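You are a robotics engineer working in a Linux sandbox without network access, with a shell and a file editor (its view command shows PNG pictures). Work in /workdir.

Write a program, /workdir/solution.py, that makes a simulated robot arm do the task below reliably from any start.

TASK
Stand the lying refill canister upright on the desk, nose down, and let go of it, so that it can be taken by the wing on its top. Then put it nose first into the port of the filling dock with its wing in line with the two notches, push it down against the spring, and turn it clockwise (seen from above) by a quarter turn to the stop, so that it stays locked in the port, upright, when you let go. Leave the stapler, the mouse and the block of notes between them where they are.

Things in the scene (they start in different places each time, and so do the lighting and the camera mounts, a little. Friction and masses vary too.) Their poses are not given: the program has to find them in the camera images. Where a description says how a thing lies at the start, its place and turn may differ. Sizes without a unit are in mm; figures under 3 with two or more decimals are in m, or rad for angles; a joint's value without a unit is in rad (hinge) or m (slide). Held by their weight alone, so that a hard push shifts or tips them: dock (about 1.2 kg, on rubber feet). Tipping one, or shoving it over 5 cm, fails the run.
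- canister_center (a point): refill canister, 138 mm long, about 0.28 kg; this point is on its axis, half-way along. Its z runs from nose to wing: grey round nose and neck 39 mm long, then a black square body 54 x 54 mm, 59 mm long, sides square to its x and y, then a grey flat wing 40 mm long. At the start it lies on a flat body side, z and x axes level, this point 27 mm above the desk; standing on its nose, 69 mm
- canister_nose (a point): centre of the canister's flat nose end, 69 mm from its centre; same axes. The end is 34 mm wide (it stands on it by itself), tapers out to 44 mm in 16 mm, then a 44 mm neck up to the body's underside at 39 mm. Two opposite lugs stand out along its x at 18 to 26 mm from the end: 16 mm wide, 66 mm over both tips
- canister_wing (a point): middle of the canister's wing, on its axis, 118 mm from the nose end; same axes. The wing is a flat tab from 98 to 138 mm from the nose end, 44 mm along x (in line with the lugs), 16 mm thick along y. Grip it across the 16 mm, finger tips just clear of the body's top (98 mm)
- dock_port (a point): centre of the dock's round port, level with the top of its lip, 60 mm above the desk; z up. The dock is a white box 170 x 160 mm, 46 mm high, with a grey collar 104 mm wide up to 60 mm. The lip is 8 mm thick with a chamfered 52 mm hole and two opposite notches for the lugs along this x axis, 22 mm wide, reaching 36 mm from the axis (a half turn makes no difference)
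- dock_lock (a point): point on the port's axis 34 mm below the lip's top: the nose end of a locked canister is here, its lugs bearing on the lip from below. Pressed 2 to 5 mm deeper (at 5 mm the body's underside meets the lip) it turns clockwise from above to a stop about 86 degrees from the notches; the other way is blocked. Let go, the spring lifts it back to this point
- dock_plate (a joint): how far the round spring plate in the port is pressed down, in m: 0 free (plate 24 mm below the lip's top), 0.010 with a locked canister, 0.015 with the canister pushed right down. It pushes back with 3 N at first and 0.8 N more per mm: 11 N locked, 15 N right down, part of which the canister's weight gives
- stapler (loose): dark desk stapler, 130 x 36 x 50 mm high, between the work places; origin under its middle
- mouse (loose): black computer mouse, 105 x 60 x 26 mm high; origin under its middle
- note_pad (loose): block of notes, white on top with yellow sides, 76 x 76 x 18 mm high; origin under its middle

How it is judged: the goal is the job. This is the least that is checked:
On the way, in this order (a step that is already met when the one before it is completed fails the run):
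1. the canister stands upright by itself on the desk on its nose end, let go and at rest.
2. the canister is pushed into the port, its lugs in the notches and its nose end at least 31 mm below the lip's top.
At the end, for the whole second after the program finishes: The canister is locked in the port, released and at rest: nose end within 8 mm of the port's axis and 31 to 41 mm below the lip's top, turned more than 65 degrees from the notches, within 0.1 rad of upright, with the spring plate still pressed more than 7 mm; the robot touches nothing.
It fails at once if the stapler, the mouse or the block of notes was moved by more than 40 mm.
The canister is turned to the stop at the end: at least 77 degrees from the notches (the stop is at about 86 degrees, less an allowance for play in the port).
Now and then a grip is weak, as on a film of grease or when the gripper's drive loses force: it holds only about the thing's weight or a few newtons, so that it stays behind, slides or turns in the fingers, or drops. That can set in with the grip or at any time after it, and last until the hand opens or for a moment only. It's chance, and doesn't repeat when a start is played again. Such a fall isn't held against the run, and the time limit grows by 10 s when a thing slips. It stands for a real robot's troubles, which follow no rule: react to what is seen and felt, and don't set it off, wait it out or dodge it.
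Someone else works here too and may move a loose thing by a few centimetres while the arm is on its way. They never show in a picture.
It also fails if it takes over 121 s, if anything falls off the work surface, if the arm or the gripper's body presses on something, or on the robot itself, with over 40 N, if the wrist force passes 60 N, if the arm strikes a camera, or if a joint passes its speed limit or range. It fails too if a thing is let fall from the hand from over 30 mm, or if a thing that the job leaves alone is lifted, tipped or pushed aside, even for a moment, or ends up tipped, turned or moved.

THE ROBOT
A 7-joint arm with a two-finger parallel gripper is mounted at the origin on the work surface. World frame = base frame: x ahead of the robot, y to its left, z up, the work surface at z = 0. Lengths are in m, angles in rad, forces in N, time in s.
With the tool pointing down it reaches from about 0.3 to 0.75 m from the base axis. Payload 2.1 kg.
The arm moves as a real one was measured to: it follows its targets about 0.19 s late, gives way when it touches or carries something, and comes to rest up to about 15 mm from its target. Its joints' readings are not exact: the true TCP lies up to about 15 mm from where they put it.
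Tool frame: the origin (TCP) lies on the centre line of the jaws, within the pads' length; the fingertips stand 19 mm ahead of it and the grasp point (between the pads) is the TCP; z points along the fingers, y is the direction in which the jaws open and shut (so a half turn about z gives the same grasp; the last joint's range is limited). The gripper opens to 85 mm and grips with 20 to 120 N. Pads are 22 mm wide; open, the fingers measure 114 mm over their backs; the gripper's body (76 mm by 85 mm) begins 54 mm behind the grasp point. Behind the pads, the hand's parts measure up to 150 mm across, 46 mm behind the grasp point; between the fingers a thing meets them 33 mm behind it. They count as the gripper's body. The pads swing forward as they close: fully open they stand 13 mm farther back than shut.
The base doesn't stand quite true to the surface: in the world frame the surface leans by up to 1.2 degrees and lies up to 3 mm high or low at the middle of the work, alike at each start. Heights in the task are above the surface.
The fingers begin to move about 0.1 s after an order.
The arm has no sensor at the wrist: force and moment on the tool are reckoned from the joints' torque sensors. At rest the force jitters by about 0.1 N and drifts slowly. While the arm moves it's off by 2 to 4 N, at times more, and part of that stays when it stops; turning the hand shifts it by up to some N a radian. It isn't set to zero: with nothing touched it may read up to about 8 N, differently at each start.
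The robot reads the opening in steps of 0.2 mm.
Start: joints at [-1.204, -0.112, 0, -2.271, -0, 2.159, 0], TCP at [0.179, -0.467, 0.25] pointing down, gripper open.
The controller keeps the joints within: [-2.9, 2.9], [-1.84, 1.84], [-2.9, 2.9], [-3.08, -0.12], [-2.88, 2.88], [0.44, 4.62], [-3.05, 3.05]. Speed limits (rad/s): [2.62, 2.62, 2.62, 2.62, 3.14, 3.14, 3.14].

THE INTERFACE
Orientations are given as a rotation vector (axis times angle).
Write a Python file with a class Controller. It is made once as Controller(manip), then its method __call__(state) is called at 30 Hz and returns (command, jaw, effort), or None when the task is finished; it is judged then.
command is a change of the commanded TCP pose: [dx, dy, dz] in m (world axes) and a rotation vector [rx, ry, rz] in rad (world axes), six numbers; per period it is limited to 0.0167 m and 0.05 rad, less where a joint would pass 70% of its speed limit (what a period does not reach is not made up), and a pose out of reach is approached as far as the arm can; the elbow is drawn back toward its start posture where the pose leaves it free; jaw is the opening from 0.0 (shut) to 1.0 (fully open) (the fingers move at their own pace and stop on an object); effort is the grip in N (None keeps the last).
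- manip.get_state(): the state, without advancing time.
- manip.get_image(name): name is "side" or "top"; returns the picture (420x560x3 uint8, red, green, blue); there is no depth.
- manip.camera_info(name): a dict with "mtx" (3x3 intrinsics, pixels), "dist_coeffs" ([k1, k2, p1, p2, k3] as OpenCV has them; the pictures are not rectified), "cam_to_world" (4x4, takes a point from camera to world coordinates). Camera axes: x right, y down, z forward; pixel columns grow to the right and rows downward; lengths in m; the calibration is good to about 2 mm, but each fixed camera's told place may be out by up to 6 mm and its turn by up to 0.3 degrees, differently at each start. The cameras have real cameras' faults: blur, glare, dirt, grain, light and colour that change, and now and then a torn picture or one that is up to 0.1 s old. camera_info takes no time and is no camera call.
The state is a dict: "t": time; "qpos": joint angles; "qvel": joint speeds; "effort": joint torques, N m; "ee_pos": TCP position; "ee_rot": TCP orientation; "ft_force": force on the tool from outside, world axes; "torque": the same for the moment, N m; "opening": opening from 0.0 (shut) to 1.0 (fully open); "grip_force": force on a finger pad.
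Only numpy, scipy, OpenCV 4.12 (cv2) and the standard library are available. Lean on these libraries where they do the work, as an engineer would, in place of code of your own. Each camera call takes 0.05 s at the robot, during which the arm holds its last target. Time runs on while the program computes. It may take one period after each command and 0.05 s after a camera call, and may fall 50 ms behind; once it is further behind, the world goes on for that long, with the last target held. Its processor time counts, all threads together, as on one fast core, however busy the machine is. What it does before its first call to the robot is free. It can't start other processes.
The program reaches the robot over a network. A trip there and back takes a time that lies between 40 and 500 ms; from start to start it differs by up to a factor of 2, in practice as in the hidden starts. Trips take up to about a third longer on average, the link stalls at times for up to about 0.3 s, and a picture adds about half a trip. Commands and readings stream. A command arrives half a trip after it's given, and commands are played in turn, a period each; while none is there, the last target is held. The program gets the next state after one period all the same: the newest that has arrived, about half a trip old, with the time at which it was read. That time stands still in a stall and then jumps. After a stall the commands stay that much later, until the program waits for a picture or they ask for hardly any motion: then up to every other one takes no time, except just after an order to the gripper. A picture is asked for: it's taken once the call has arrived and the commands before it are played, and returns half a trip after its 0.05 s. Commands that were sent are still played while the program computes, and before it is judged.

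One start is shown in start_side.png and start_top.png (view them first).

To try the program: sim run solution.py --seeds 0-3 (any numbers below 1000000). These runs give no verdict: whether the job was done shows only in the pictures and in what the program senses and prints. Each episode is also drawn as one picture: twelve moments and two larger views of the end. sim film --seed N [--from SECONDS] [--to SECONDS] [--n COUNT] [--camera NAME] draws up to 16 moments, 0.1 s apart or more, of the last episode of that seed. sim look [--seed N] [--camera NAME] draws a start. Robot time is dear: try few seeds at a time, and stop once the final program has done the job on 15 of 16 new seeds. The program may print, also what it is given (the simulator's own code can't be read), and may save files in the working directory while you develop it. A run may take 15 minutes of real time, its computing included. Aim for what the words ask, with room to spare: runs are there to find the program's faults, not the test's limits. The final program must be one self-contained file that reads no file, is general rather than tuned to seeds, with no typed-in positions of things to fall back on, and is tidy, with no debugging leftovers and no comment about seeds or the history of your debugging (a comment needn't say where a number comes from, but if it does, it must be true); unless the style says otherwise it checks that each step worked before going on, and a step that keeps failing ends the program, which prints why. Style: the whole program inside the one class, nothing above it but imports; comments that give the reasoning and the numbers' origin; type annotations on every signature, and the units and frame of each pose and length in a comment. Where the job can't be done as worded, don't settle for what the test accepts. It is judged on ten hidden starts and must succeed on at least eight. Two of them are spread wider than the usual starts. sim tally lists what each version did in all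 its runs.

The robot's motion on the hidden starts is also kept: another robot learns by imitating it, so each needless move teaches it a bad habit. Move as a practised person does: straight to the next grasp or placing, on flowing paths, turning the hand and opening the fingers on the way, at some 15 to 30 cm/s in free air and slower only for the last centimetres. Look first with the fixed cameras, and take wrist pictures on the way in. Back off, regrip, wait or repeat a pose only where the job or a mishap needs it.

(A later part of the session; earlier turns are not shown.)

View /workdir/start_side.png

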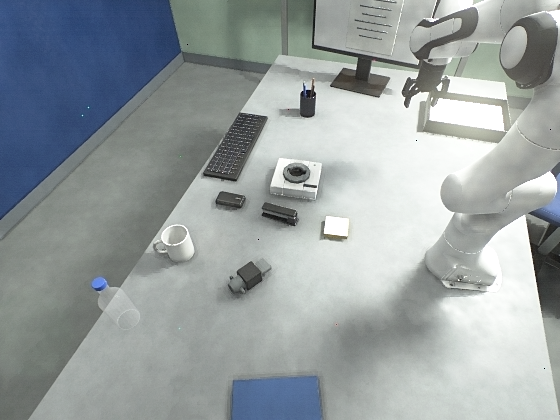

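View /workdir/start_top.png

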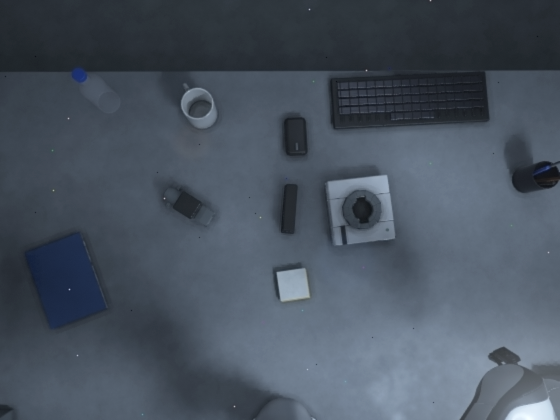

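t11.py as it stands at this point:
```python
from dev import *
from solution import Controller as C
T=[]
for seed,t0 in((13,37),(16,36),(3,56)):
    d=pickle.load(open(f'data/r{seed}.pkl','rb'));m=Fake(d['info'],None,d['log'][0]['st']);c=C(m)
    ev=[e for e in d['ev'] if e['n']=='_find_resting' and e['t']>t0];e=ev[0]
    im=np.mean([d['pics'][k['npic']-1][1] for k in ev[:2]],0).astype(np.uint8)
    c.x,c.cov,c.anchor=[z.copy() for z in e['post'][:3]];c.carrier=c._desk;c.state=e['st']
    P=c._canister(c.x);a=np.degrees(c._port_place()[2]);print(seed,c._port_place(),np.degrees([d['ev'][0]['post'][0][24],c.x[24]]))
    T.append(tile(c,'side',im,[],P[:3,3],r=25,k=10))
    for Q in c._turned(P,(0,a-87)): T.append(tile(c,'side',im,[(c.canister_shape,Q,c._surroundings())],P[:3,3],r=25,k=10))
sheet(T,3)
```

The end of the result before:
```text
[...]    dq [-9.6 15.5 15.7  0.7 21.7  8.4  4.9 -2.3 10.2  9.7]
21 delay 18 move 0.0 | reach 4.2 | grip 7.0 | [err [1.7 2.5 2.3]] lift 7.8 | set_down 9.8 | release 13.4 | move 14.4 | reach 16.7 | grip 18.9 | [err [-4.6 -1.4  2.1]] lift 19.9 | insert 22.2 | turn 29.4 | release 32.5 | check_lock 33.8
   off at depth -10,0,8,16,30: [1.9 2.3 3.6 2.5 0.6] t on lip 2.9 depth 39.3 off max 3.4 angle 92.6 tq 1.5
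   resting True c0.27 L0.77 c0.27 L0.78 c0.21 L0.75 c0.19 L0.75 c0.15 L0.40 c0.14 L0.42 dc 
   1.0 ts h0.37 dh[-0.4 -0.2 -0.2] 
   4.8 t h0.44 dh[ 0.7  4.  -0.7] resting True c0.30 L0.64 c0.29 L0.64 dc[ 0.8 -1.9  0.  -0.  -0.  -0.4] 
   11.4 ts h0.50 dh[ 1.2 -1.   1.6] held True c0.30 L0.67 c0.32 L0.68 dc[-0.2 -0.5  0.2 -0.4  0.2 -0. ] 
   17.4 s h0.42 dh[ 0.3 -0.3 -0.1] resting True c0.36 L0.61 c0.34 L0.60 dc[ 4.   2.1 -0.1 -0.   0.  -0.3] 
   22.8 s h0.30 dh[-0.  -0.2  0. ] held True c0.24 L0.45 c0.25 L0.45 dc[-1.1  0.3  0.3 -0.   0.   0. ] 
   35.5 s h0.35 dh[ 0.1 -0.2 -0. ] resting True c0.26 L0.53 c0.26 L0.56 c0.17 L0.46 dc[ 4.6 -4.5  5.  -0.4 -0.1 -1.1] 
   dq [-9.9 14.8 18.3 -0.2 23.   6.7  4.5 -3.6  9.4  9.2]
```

```bash
cd /workdir; python3 show.py 20 6 40 46 | grep -v _fi| cut -c1-200; python3 show.py 21 6 22 31 | grep -v _fi| cut -c1-200;python3 show.py 13 8 24 31 | grep -v _fi| cut -c1-200; sed -i 's/((13,37),(16,36),(3,56))/((20,35),(21,35),(13,36))/; s/ev\[:2\]/ev[:1]/' t11.py; python3 t11.py
```

View /workdir/z.png

```text
delay 18
40.12 take_wing/grip/hold    z144 err [-1.1 -0.1 -0.4  0.1  0.3 -0.2] trim [-1.  -2.8 -2.5 -0.6 -0.4  0.7] F [2.9 1.5 1.6] Tz-0.21 gap48.1 g0 d34.0 o1.7 a77.8
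40.36 take_wing/grip/hold    z144 err [-0.9  0.2 -0.4  0.1  0.3 -0.1] trim [-1.  -2.8 -2.5 -0.6 -0.4  0.7] F [3.4 1.2 1.3] Tz-0.18 gap39.8 g0 d34.0 o1.7 a77.8
40.55 take_wing/grip/hold    z144 err [-0.2  0.4 -0.1  0.   0.2 -0. ] trim [-1.  -2.8 -2.5 -0.6 -0.4  0.7] F [2.6 0.7 3.2] Tz-0.13 gap15.1 g78 d34.0 o1.7 a77.8
40.58 insert/push            z143 err [-0.2  0.4  1.2  0.   0.2 -0. ] trim [-1.  -2.8 -2.5 -0.6 -0.4  0.7] F [3.  1.2 4.1] Tz-0.15 gap15.1 g78 d34.0 o1.6 a77.8
40.83 insert/push            z135 err [-0.2  0.4  9.2  0.   0.2  0. ] trim [-1.  -2.8 -2.5 -0.6 -0.4  0.7] F [2.8 1.6 4.1] Tz-0.15 gap15.1 g78 d34.0 o1.6 a77.8
41.01 insert/push            z127 err [-0.2  0.4 17.2  0.   0.2 -0. ] trim [-1.  -2.8 -2.5 -0.6 -0.4  0.7] F [2.7 1.6 4.2] Tz-0.16 gap15.1 g78 d34.0 o1.6 a77.8
41.22 insert/push            z119 err [-0.2  0.4 25.2  0.   0.2 -0. ] trim [-1.  -2.8 -2.5 -0.6 -0.4  0.7] F [2.5 1.6 4.4] Tz-0.15 gap15.1 g78 d34.0 o1.6 a77.8
41.43 insert/push            z111 err [-0.2  0.2 33.   0.   0.1 -0. ] trim [-1.  -2.8 -2.5 -0.6 -0.4  0.7] F [1.3 2.3 9.8] Tz-0.16 gap15.1 g79 d34.2 o1.4 a77.8
41.53 insert/push            z103 err [-0.3  0.2 40.4 -0.   0.  -0. ] trim [-1.  -2.8 -2.5 -0.6 -0.4  0.7] F [ 1.2  2.4 10.5] Tz-0.17 gap15.1 g79 d34.8 o1.4 a77.8
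41.81 insert/push            z95 err [-0.6  0.3 43.9 -0.1 -0.1 -0. ] trim [-1.  -2.8 -2.5 -0.6 -0.4  0.7] F [-0.   2.9 17.6] Tz-0.16 gap15.1 g80 d39.3 o1.2 a77.8
42.02 insert/push            z88 err [-0.6  0.2 50.6 -0.1 -0.2 -0. ] trim [-1.  -2.8 -2.5 -0.6 -0.4  0.7] F [-1.6  3.5 22.3] Tz-0.17 gap15.1 g81 d39.3 o1.2 a77.8
42.16 turn                   z87 err [-0.6  0.2 51.5 -0.1 -0.2 -0. ] trim [-1.  -2.8 -2.5 -0.6 -0.4  0.7] F [-3.2  4.  26.3] Tz-0.17 gap15.1 g81 d39.4 o1.1 a77.8
42.30 turn                   z87 err [-0.6  0.2 51.4 -0.1 -0.2  2.8] trim [-0.7 -2.9 -2.5 -0.5 -0.3  0.7] F [-4.9  4.5 30.6] Tz-0.17 gap15.1 g82 d39.5 o1.1 a77.8
42.48 turn                   z87 err [-0.7  0.2 51.3 -0.1 -0.3  7.4] trim [-0.6 -2.9 -2.5 -0.5 -0.2  0.7] F [-6.1  5.2 35. ] Tz-0.19 gap15.1 g83 d39.6 o1.0 a77.8
42.69 turn                   z87 err [-0.6  0.1 51.2 -0.1 -0.4  8.8] trim [-0.5 -2.9 -2.5 -0.5 -0.1  0.7] F [-6.3  5.3 35.8] Tz-0.21 gap15.1 g83 d39.7 o1.0 a77.8
42.97 turn                   z87 err [-0.4 -0.1 51.3 -0.2 -0.5  9.8] trim [-0.4 -3.  -2.5 -0.4  0.   0.7] F [-3.9  4.8 32.5] Tz-0.03 gap15.1 g82 d39.6 o1.3 a78.5
43.14 turn                   z87 err [ 1.  -0.3 51.3 -0.3 -0.8  8.5] trim [-0.8 -2.8 -2.5 -0.3  0.2  0.7] F [-1.7  2.7 33.4] Tz-0.26 gap15.1 g80 d39.6 o3.2 a81.5
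43.36 turn                   z87 err [ 1.  -0.3 51.3 -0.3 -0.8  8.5] trim [-1.3 -2.8 -2.5 -0.2  0.4  0.7] F [-3.4  3.3 33.9] Tz0.50 gap15.1 g80 d39.6 o3.2 a83.3
43.48 turn/release           z90 err [ 1.  -0.3 48.1 -0.3 -0.8  8.4] trim [-1.4 -2.7 -2.5 -0.2  0.5  0.7] F [-5.2  2.9 35.7] Tz0.64 gap15.1 g80 d39.6 o3.2 a84.0
43.69 turn/release           z109 err [ 0.4 -0.2 29.4 -0.2 -0.5  4. ] trim [-1.4 -2.7 -2.5 -0.2  0.5  0.7] F [-7.1  3.7 37.8] Tz0.74 gap15.1 g80 d39.6 o2.9 a85.4
43.91 turn/release           z128 err [-0.6 -0.  10.6 -0.  -0.1 -0.6] trim [-1.4 -2.7 -2.5 -0.2  0.5  0.7] F [-6.7  4.3 37.2] Tz0.69 gap15.1 g81 d39.6 o2.0 a87.1
44.12 turn/release/hold      z143 err [-1.1  0.1 -4.9  0.1  0.2 -4.1] trim [-1.4 -2.7 -2.5 -0.2  0.5  0.7] F [-4.9  3.7 33.6] Tz0.98 gap15.1 g80 d39.6 o1.7 a88.0
44.33 turn/release/hold      z143 err [-1.2  0.1 -4.7  0.1  0.2 -3.7] trim [-1.4 -2.7 -2.5 -0.2  0.5  0.7] F [-0.9  2.2 22.4] Tz0.59 gap15.1 g79 d39.6 o1.7 a88.0
44.51 turn/release/hold      z143 err [-1.3  0.2 -4.4  0.1  0.2 -2.6] trim [-1.4 -2.7 -2.5 -0.2  0.5  0.7] F [ 1.5  1.3 12.9] Tz0.12 gap15.1 g77 d39.6 o1.7 a88.0
44.72 check_lock/move        z143 err [-0.7 -0.1 -0.   0.   0.1 -0.7] trim [-1.3 -2.5 -2.3 -0.2  0.5  0.7] F [ 5.2 -0.5  1.7] Tz-0.10 gap18.5 g0 d39.6 o1.7 a88.0
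44.92 check_lock/move        z151 err [-0.4 -0.1 -7.9  0.1  0.1 -0.1] trim [-0.8 -1.5 -1.4 -0.1  0.3  0.4] F [ 4.8 -0.7  1.2] Tz-0.04 gap48.1 g0 d39.6 o1.7 a88.0
45.10 check_lock/move        z181 err [ -0.7  -0.  -39.2   0.1   0.2  -0. ] trim [-0.5 -0.9 -0.9 -0.1  0.2  0.3] F [ 4.9 -1.1  1.7] Tz-0.02 gap60.0 g0 d39.6 o1.7 a88.0
45.31 check_lock/move        z209 err [ -0.7  -0.  -66.5   0.1   0.2   0. ] trim [-0.3 -0.6 -0.5 -0.   0.1  0.2] F [ 4.9 -1.   2. ] Tz0.00 gap60.0 g0 d39.6 o1.7 a88.0
45.52 check_lock/move        z213 err [ -0.1  -0.1 -70.7   0.1   0.2   0. ] trim [-0.2 -0.3 -0.3 -0.   0.1  0.1] F [ 4.3 -0.8  1.2] Tz-0.03 gap60.0 g0 d39.6 o1.7 a88.0
45.55 check_lock/look/hold   z213 err [  0.6  -0.3 -70.    0.    0.1   0. ] trim [-0.2 -0.3 -0.3 -0.   0.1  0.1] F [ 4.6 -1.2  0.4] Tz0.01 gap60.0 g0 d39.6 o1.7 a88.0
45.75                        z213 err [  4.5  -1.1 -52.5   0.   -0.    0.1] trim [-0.2 -0.3 -0.3 -0.   0.1  0.1] F [ 6.4  0.1 -1. ] Tz-0.16 gap60.0 g0 d34.0 o1.0 a76.2
delay 18
22.02 look_at_held/look/hold z203 err [ -7.6 -74.4  41.7   0.4   0.1  -0.6] trim [-0.  -0.   4.2 -0.  -0.   0. ] F [-1.8  1.9 -2.8] Tz0.07 gap14.8 g78 
22.20 insert                 z199 err [ -4.6 -18.5  50.6   0.7  -1.7   0.4] trim [ 4.4  3.2  8.1 -0.2 -1.6 -0.1] F [-3.8  2.9 -3.2] Tz0.41 gap14.8 g78 d-67.2 o22.9 a-0.5
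23.25 insert                 z198 err [-1.3  1.1  1.2  0.   0.   0.2] trim [ 4.2  2.   8.1 -0.2 -1.5 -0.2] F [-4.3  2.8 -2.9] Tz0.44 gap14.8 g78 d-17.5 o9.3 a-0.2
23.46 insert                 z194 err [-5.2 -1.8  5.9  0.2  1.4  0.2] trim [ 4.   1.6  8.1 -0.2 -1.4 -0.2] F [-4.2  2.9 -2.9] Tz0.38 gap14.8 g78 d-17.5 o9.2 a-0.1
23.66 insert                 z184 err [-5.6 -2.1 15.5  0.2  1.5  0.2] trim [ 3.9  1.5  8.1 -0.2 -1.4 -0.2] F [-4.2  3.  -2.9] Tz0.35 gap14.8 g78 d-17.5 o9.2 a-0.1
23.82 insert                 z176 err [-5.2 -3.1 23.3  0.   1.4  0.1] trim [ 4.   1.6  8.1 -0.1 -1.4 -0.2] F [-4.3  3.6 -2.7] Tz0.31 gap14.8 g78 d-17.3 o8.9 a-0.1
23.94 insert                 z174 err [-3.6 -2.9 25.6 -0.   1.1  0.1] trim [ 4.5  2.3  8.1 -0.1 -1.5 -0.2] F [-4.9  3.4 -2.7] Tz0.43 gap14.8 g78 d-17.6 o6.7 a-0.1
24.01 insert/push            z173 err [-1.8 -2.1 27.4  0.   0.6  0.1] trim [ 4.7  2.5  8.1 -0.1 -1.6 -0.2] F [-5.7  3.4 -2.5] Tz0.56 gap14.8 g78 d-18.0 o3.8 a-0.1
24.33 insert/push            z165 err [ 1.7  0.4 26.7  0.  -0.1  0.2] trim [ 3.7  1.9  8.1 -0.2 -1.5 -0.3] F [-4.6  3.9 -2.6] Tz0.35 gap14.8 g78 d-9.4 o1.9 a-0.2
24.53 insert/push            z157 err [ 2.1 -0.3 25.1 -0.1 -0.1  0.2] trim [ 2.8  1.6  8.1 -0.1 -1.4 -0.4] F [-4.7  4.  -3. ] Tz0.34 gap14.8 g78 d0.3 o2.3 a-0.2
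24.73 insert/push            z149 err [ 3.  -0.  29.9 -0.2 -0.2  0.2] trim [ 2.2  1.9  8.1 -0.  -1.4 -0.4] F [-4.9  3.5 -2.9] Tz0.44 gap14.8 g78 d3.4 o3.6 a-0.2
24.93 insert/push            z141 err [ 2.8 -0.1 33.6 -0.4 -0.4  0.3] trim [ 1.5  1.9  8.1  0.1 -1.3 -0.5] F [-3.8  3.9 -2.7] Tz0.21 gap14.8 g78 d7.7 o3.8 a-0.3
25.12 insert/push            z133 err [ 1.8 -0.2 34.1 -0.5 -0.4  0.3] trim [ 1.1  1.9  8.1  0.2 -1.2 -0.6] F [-4.1  4.6 -1.2] Tz0.22 gap14.8 g78 d15.0 o2.9 a-0.3
25.33 insert/push            z132 err [ 0.9  0.9 31.8 -0.6 -0.5  0.3] trim [ 1.1  1.5  8.1  0.2 -1.1 -0.7] F [-7.   3.   5.9] Tz0.29 gap14.8 g79 d17.7 o2.4 a-0.4
25.52 insert/push            z136 err [ 0.7  0.2 28.1 -0.7 -0.5 -0.3] trim [ 1.1  1.5  8.1  0.2 -1.1 -0.7] F [-8.7  2.5 10.8] Tz0.28 gap14.8 g80 d18.1 o2.4 a-0.5
25.73 insert/push            z140 err [ 1.9 -0.3 23.8 -0.7 -0.6  0.5] trim [ 1.1  1.5  8.1  0.2 -1.1 -0.7] F [-9.9  2.  14.8] Tz0.25 gap14.8 g81 d18.3 o2.4 a-0.4
25.92 insert/push            z144 err [ 3.7  0.5 19.8 -0.7 -0.6  2.1] trim [ 1.1  1.5  8.1  0.2 -1.1 -0.7] F [-9.7  2.3 14.1] Tz0.26 gap14.8 g81 d18.3 o2.5 a-0.2
26.13 insert/push            z148 err [ 4.2  3.2 15.9 -0.7 -0.6  1.2] trim [ 1.1  1.5  8.1  0.2 -1.1 -0.7] F [-9.3  2.  11.9] Tz0.27 gap14.8 g81 d18.3 o2.5 a-0.2
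26.32 insert/push            z152 err [ 2.3  5.8 11.9 -0.7 -0.7 -2.2] trim [ 1.1  1.5  8.1  0.2 -1.1 -0.7] F [-8.4  1.8  9.9] Tz0.34 gap14.8 g80 d18.2 o2.5 a-0.1
26.50 insert/push            z156 err [-1.3  6.3  8.4 -0.6 -0.7 -3.8] trim [ 1.1  1.5  8.1  0.2 -1.1 -0.7] F [-7.4  2.1  7.5] Tz0.48 gap14.8 g80 d18.1 o2.7 a0.8
26.72 insert/push            z157 err [-4.4  3.3  7.5 -0.5 -0.7  0. ] trim [ 1.1  1.5  8.1  0.2 -1.1 -0.7] F [-6.7  3.4  4.8] Tz0.51 gap14.8 g79 d18.0 o2.9 a1.3
26.88 insert/push            z156 err [-4.3 -2.4  8.7 -0.6 -0.7  4.5] trim [ 1.1  1.5  8.1  0.2 -1.1 -0.7] F [-6.7  4.1  3.8] Tz0.28 gap14.8 g79 d17.8 o3.1 a0.2
27.13 insert/push            z153 err [-0.1 -6.9 11.  -0.4 -0.6  2.7] trim [ 1.1  1.5  8.1  0.2 -1.1 -0.7] F [-8.   4.5  2.9] Tz0.35 gap14.8 g79 d17.6 o3.4 a-1.6
27.31 insert/push            z149 err [ 6.5 -7.1 15.3 -0.1 -0.5 -4.7] trim [ 1.1  1.5  8.1  0.2 -1.1 -0.7] F [-5.8  5.  -0.8] Tz0.47 gap14.8 g78 d17.4 o3.5 a-0.4
27.51 insert/push            z142 err [10.7 -1.3 22.1 -0.2 -0.6 -7.1] trim [ 1.1  1.5  8.1  0.2 -1.1 -0.7] F [-5.4  2.  -0.8] Tz0.63 gap14.8 g78 d17.6 o3.2 a2.8
27.73 insert/push            z135 err [ 8.8  7.2 29.2 -0.3 -0.6  0.5] trim [ 1.1  1.5  8.1  0.2 -1.1 -0.7] F [-4.8  0.2 -0.9] Tz0.58 gap14.8 g79 d17.8 o3.0 a2.7
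27.92 insert/push            z129 err [ 2.1 12.8 34.8 -0.4 -0.6  7.4] trim [ 1.1  1.5  8.1  0.2 -1.1 -0.7] F [-5.2 -0.5  1.3] Tz0.67 gap14.8 g79 d18.3 o3.6 a-1.4
28.12 insert/push            z121 err [-5.1 12.1 34.4 -0.3 -0.6  7.1] trim [ 1.1  1.5  8.1  0.2 -1.1 -0.7] F [-3.7  2.4  2.7] Tz0.36 gap14.8 g79 d26.7 o3.2 a-3.4
28.31 insert/push            z113 err [-4.6  9.7 39.8 -0.2 -0.8  3.7] trim [ 1.1  1.5  8.1  0.2 -1.1 -0.7] F [-3.7  3.9  5.1] Tz0.19 gap14.8 g79 d29.1 o0.9 a0.0
28.51 insert/push            z105 err [-3.4  8.3 47.1  0.2 -0.9 -0.3] trim [ 1.1  1.5  8.1  0.2 -1.1 -0.7] F [-5.7  5.9  5.9] Tz0.61 gap14.8 g79 d29.8 o0.6 a4.0
28.73 insert/push            z99 err [-3.3  8.3 51.7  0.2 -0.8 -0.3] trim [ 1.1  1.5  8.1  0.2 -1.1 -0.7] F [-6.8  4.6  9.1] Tz0.61 gap14.8 g80 d31.0 o0.6 a4.1
28.88 insert/push            z93 err [-3.2  8.4 54.4  0.2 -0.8 -0.4] trim [ 1.1  1.5  8.1  0.2 -1.1 -0.7] F [-7.3  4.  11.1] Tz0.47 gap14.8 g80 d34.4 o0.6 a4.1
29.07 insert/push            z87 err [-3.1  8.5 57.4  0.2 -0.7 -0.4] trim [ 1.1  1.5  8.1  0.2 -1.1 -0.7] F [-7.5  3.6 13.8] Tz0.42 gap14.8 g81 d37.8 o0.6 a4.1
29.32 insert/push            z84 err [-2.9  8.5 59.5  0.2 -0.7 -0.4] trim [ 1.1  1.5  8.1  0.2 -1.1 -0.7] F [-8.9  2.8 18.9] Tz0.48 gap14.8 g81 d38.5 o0.8 a4.1
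29.35 turn                   z84 err [-2.9  8.5 59.4  0.2 -0.7 -0.4] trim [ 1.4  0.5  8.1  0.2 -1.  -0.7] F [-9.   2.8 19.4] Tz0.48 gap14.8 g82 d38.6 o0.8 a4.1
29.56 turn                   z84 err [-2.9  8.3 59.3  0.2 -0.8  2.2] trim [ 2.8 -3.5  8.1  0.1 -0.7 -0.7] F [-10.1   2.3  23.6] Tz0.47 gap14.8 g82 d38.7 o0.9 a4.1
29.75 turn                   z84 err [-3.1  8.  59.2  0.3 -0.9  9.6] trim [ 3.4 -5.4  8.1  0.  -0.5 -0.7] F [-10.7   2.1  26.5] Tz0.42 gap14.8 g83 d38.8 o1.0 a4.1
29.97 turn                   z84 err [-3.4  7.3 59.1  0.3 -1.  20.8] trim [ 3.7 -6.2  8.1  0.  -0.4 -0.7] F [-11.1   2.9  27.4] Tz0.46 gap14.8 g83 d38.9 o1.1 a4.1
30.14 turn                   z84 err [-3.7  6.4 59.1  0.6 -1.2 34. ] trim [ 4.1 -7.6  8.1 -0.1 -0.3 -0.7] F [-11.4   4.6  28.7] Tz0.72 gap14.8 g83 d38.9 o1.0 a4.6
30.34 turn                   z84 err [-4.3  6.4 59.2  1.  -1.4 44. ] trim [ 4.9 -9.9  8.1 -0.4 -0.1 -0.7] F [-10.    6.1  26.8] Tz0.75 gap14.8 g83 d38.8 o1.2 a9.1
30.55 turn                   z84 err [-4.9  6.7 59.3  1.2 -1.6 47.6] trim [  5.8 -12.1   8.1  -0.7   0.   -0.7] F [-8.7  6.3 27.1] Tz0.70 gap14.8 g82 d38.7 o1.7 a19.0
30.77 turn                   z84 err [-5.   5.7 59.4  1.3 -1.6 44.6] trim [  6.4 -13.1   8.1  -1.    0.2  -0.7] F [-10.8   6.   26.8] Tz0.91 gap14.8 g83 d38.6 o1.2 a32.6
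30.91 turn                   z84 err [-5.1  5.8 59.4  1.3 -1.7 41.3] trim [  7.1 -14.1   8.1  -1.2   0.4  -0.7] F [-9.9  4.9 26.8] Tz0.79 gap14.8 g83 d38.6 o1.2 a42.5
delay 16
24.68 insert                 z192 err [-3.   0.1  1.7  0.   0.4 -0. ] trim [ 3.2 -2.1  8.7  0.1 -1.2 -0.3] F [-1.5  5.9 -2.5] Tz-0.79 gap15.1 g78 d-16.9 o7.9 a-0.1
24.93 insert                 z180 err [-4.5  2.6 12.9  0.2  1.   0.2] trim [ 3.  -2.   8.7  0.  -1.1 -0.2] F [-2.1  5.6 -3.1] Tz-0.74 gap15.1 g78 d-16.7 o7.7 a-0.2
25.13 insert                 z170 err [-2.7  2.9 23.6  0.4  0.7  0.2] trim [ 2.9 -2.6  8.7 -0.2 -1.1 -0.3] F [-2.   5.8 -2.8] Tz-0.74 gap15.1 g78 d-17.0 o5.9 a-0.2
25.41 insert/push            z168 err [ 0.8  0.6 22.5  0.5 -0.2  0.1] trim [ 2.8 -2.7  8.7 -0.3 -1.1 -0.3] F [-1.5  5.8 -0.2] Tz-0.79 gap15.1 g78 d-13.7 o2.1 a-0.1
25.71 insert/push            z162 err [ 1.7  0.8 14.1  0.7 -0.2  0.1] trim [ 1.7 -2.8  8.7 -0.5 -0.9 -0.3] F [0.4 5.7 0.9] Tz-0.86 gap15.1 g78 d0.4 o3.2 a-0.1
25.97 insert/push            z158 err [ 1.9  0.4 15.6  0.6 -0.3  0.3] trim [ 1.1 -3.   8.7 -0.7 -0.9 -0.5] F [0.1 6.4 1.6] Tz-0.93 gap15.1 g78 d3.5 o3.0 a-0.3
26.24 insert/push            z153 err [ 1.   0.3 15.8  0.4 -0.2  0.3] trim [ 0.8 -3.   8.7 -0.8 -0.8 -0.6] F [0.1 6.8 1.1] Tz-0.97 gap15.1 g78 d8.0 o1.7 a-0.3
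26.48 insert/push            z148 err [ 0.3  0.2 15.7  0.2 -0.1  0.2] trim [ 0.6 -3.1  8.7 -0.9 -0.8 -0.7] F [0.1 7.2 1.5] Tz-1.03 gap15.1 g78 d12.7 o0.8 a-0.2
26.76 insert/push            z144 err [-0.1  0.3 15.5  0.1 -0.   0.1] trim [ 0.7 -3.1  8.7 -0.9 -0.8 -0.7] F [-1.   6.8  1.8] Tz-0.94 gap15.1 g78 d16.8 o0.4 a-0.1
27.04 insert/push            z140 err [-0.3  0.2 14.7  0.  -0.   0. ] trim [ 0.7 -3.2  8.7 -0.9 -0.8 -0.7] F [-1.   7.4  1.5] Tz-1.03 gap15.1 g78 d21.7 o0.2 a-0.0
27.30 insert/push            z136 err [-0.2  0.1 16.6  0.  -0.  -0. ] trim [ 0.8 -3.2  8.7 -0.9 -0.8 -0.7] F [-0.9  7.8  4.7] Tz-1.05 gap15.1 g79 d24.3 o0.0 a0.0
27.54 insert/push            z133 err [-0.1  0.1 19.8 -0.  -0.  -0. ] trim [ 0.8 -3.2  8.7 -0.9 -0.8 -0.7] F [-0.9  8.   5. ] Tz-1.08 gap15.1 g79 d24.4 o0.1 a0.0
27.81 insert/push            z130 err [-0.8 -0.7 21.3 -0.  -0.1 -0.8] trim [ 0.8 -3.2  8.7 -0.9 -0.8 -0.7] F [-0.7  8.3  6.6] Tz-1.11 gap15.1 g79 d25.7 o0.1 a0.0
28.08 insert/push            z126 err [-0.  -1.4 23.2 -0.1 -0.1 -0.4] trim [ 0.8 -3.2  8.7 -0.9 -0.8 -0.7] F [-1.1  8.3  7.8] Tz-1.10 gap15.1 g79 d27.0 o0.1 a0.0
28.37 insert/push            z124 err [ 2.4 -0.3 24.5 -0.1 -0.1  2.1] trim [ 0.8 -3.2  8.7 -0.9 -0.8 -0.7] F [-1.9  7.7  8.9] Tz-1.04 gap15.1 g79 d28.3 o0.2 a-0.2
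28.63 insert/push            z121 err [ 2.6  3.4 26.  -0.2 -0.1  0.3] trim [ 0.8 -3.2  8.7 -0.9 -0.8 -0.7] F [-2.2  7.6 10.2] Tz-0.99 gap15.1 g79 d29.7 o0.3 a-0.3
28.88 insert/push            z118 err [-0.7  5.2 27.4 -0.3 -0.3 -4.4] trim [ 0.8 -3.2  8.7 -0.9 -0.8 -0.7] F [-1.6  7.4 10.8] Tz-0.89 gap15.1 g79 d31.1 o0.7 a1.1
29.11 insert/push            z115 err [-0.8  4.7 30.2 -0.3 -0.4 -4.9] trim [ 0.8 -3.2  8.7 -0.9 -0.8 -0.7] F [-0.6  7.5 11.1] Tz-0.88 gap15.1 g79 d31.9 o1.1 a1.6
29.41 insert/push            z110 err [-0.7  4.4 34.4 -0.2 -0.5 -2.5] trim [ 0.8 -3.2  8.7 -0.9 -0.8 -0.7] F [-0.4  8.  10.3] Tz-0.98 gap15.1 g79 d32.7 o1.5 a-0.8
29.68 insert/push            z102 err [-0.6  4.4 40.2 -0.2 -0.5 -1.7] trim [ 0.8 -3.2  8.7 -0.9 -0.8 -0.7] F [-0.2  7.8 10.7] Tz-0.97 gap15.1 g80 d34.3 o1.6 a-1.6
29.94 insert/push            z95 err [-0.4  4.4 45.8 -0.2 -0.5 -1.6] trim [ 0.8 -3.2  8.7 -0.9 -0.8 -0.7] F [-0.8  8.1 12.3] Tz-0.95 gap15.1 g80 d36.1 o1.7 a-1.7
30.23 insert/push            z88 err [-0.3  4.4 49.9 -0.2 -0.4 -1.6] trim [ 0.8 -3.2  8.7 -0.9 -0.8 -0.7] F [-1.3  8.4 14.9] Tz-0.96 gap15.1 g80 d39.2 o1.8 a-1.7
30.33 turn                   z87 err [-0.2  4.4 49.9 -0.2 -0.5 -1.6] trim [ 0.8 -3.7  8.7 -0.9 -0.7 -0.7] F [-2.4  8.9 17.4] Tz-0.96 gap15.1 g81 d39.5 o1.9 a-1.7
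30.57 turn                   z87 err [-0.1  4.6 49.8 -0.2 -0.5  2.8] trim [ 0.8 -6.2  8.7 -0.8 -0.5 -0.7] F [-2.7  9.1 20.3] Tz-0.98 gap15.1 g81 d39.6 o1.9 a-1.7
30.86 turn                   z87 err [ 0.1  5.1 49.6 -0.1 -0.6 15. ] trim [ 0.8 -7.1  8.7 -0.7 -0.4 -0.7] F [-3.2  9.8 23. ] Tz-1.00 gap15.1 g82 d39.7 o2.0 a-1.8
20 (np.float64(0.03401084279657865), np.float64(0.0017326648107262087), np.float64(1.373728760570759)) [-178.7  -179.99]
21 (np.float64(0.03399253728067213), np.float64(0.0023301834914795684), np.float64(1.580285548343709)) [156.43 153.21]
13 (np.float64(0.033974077656229576), np.float64(0.003541587882347958), np.float64(1.4822313578326423)) [166.33 164.91]
```

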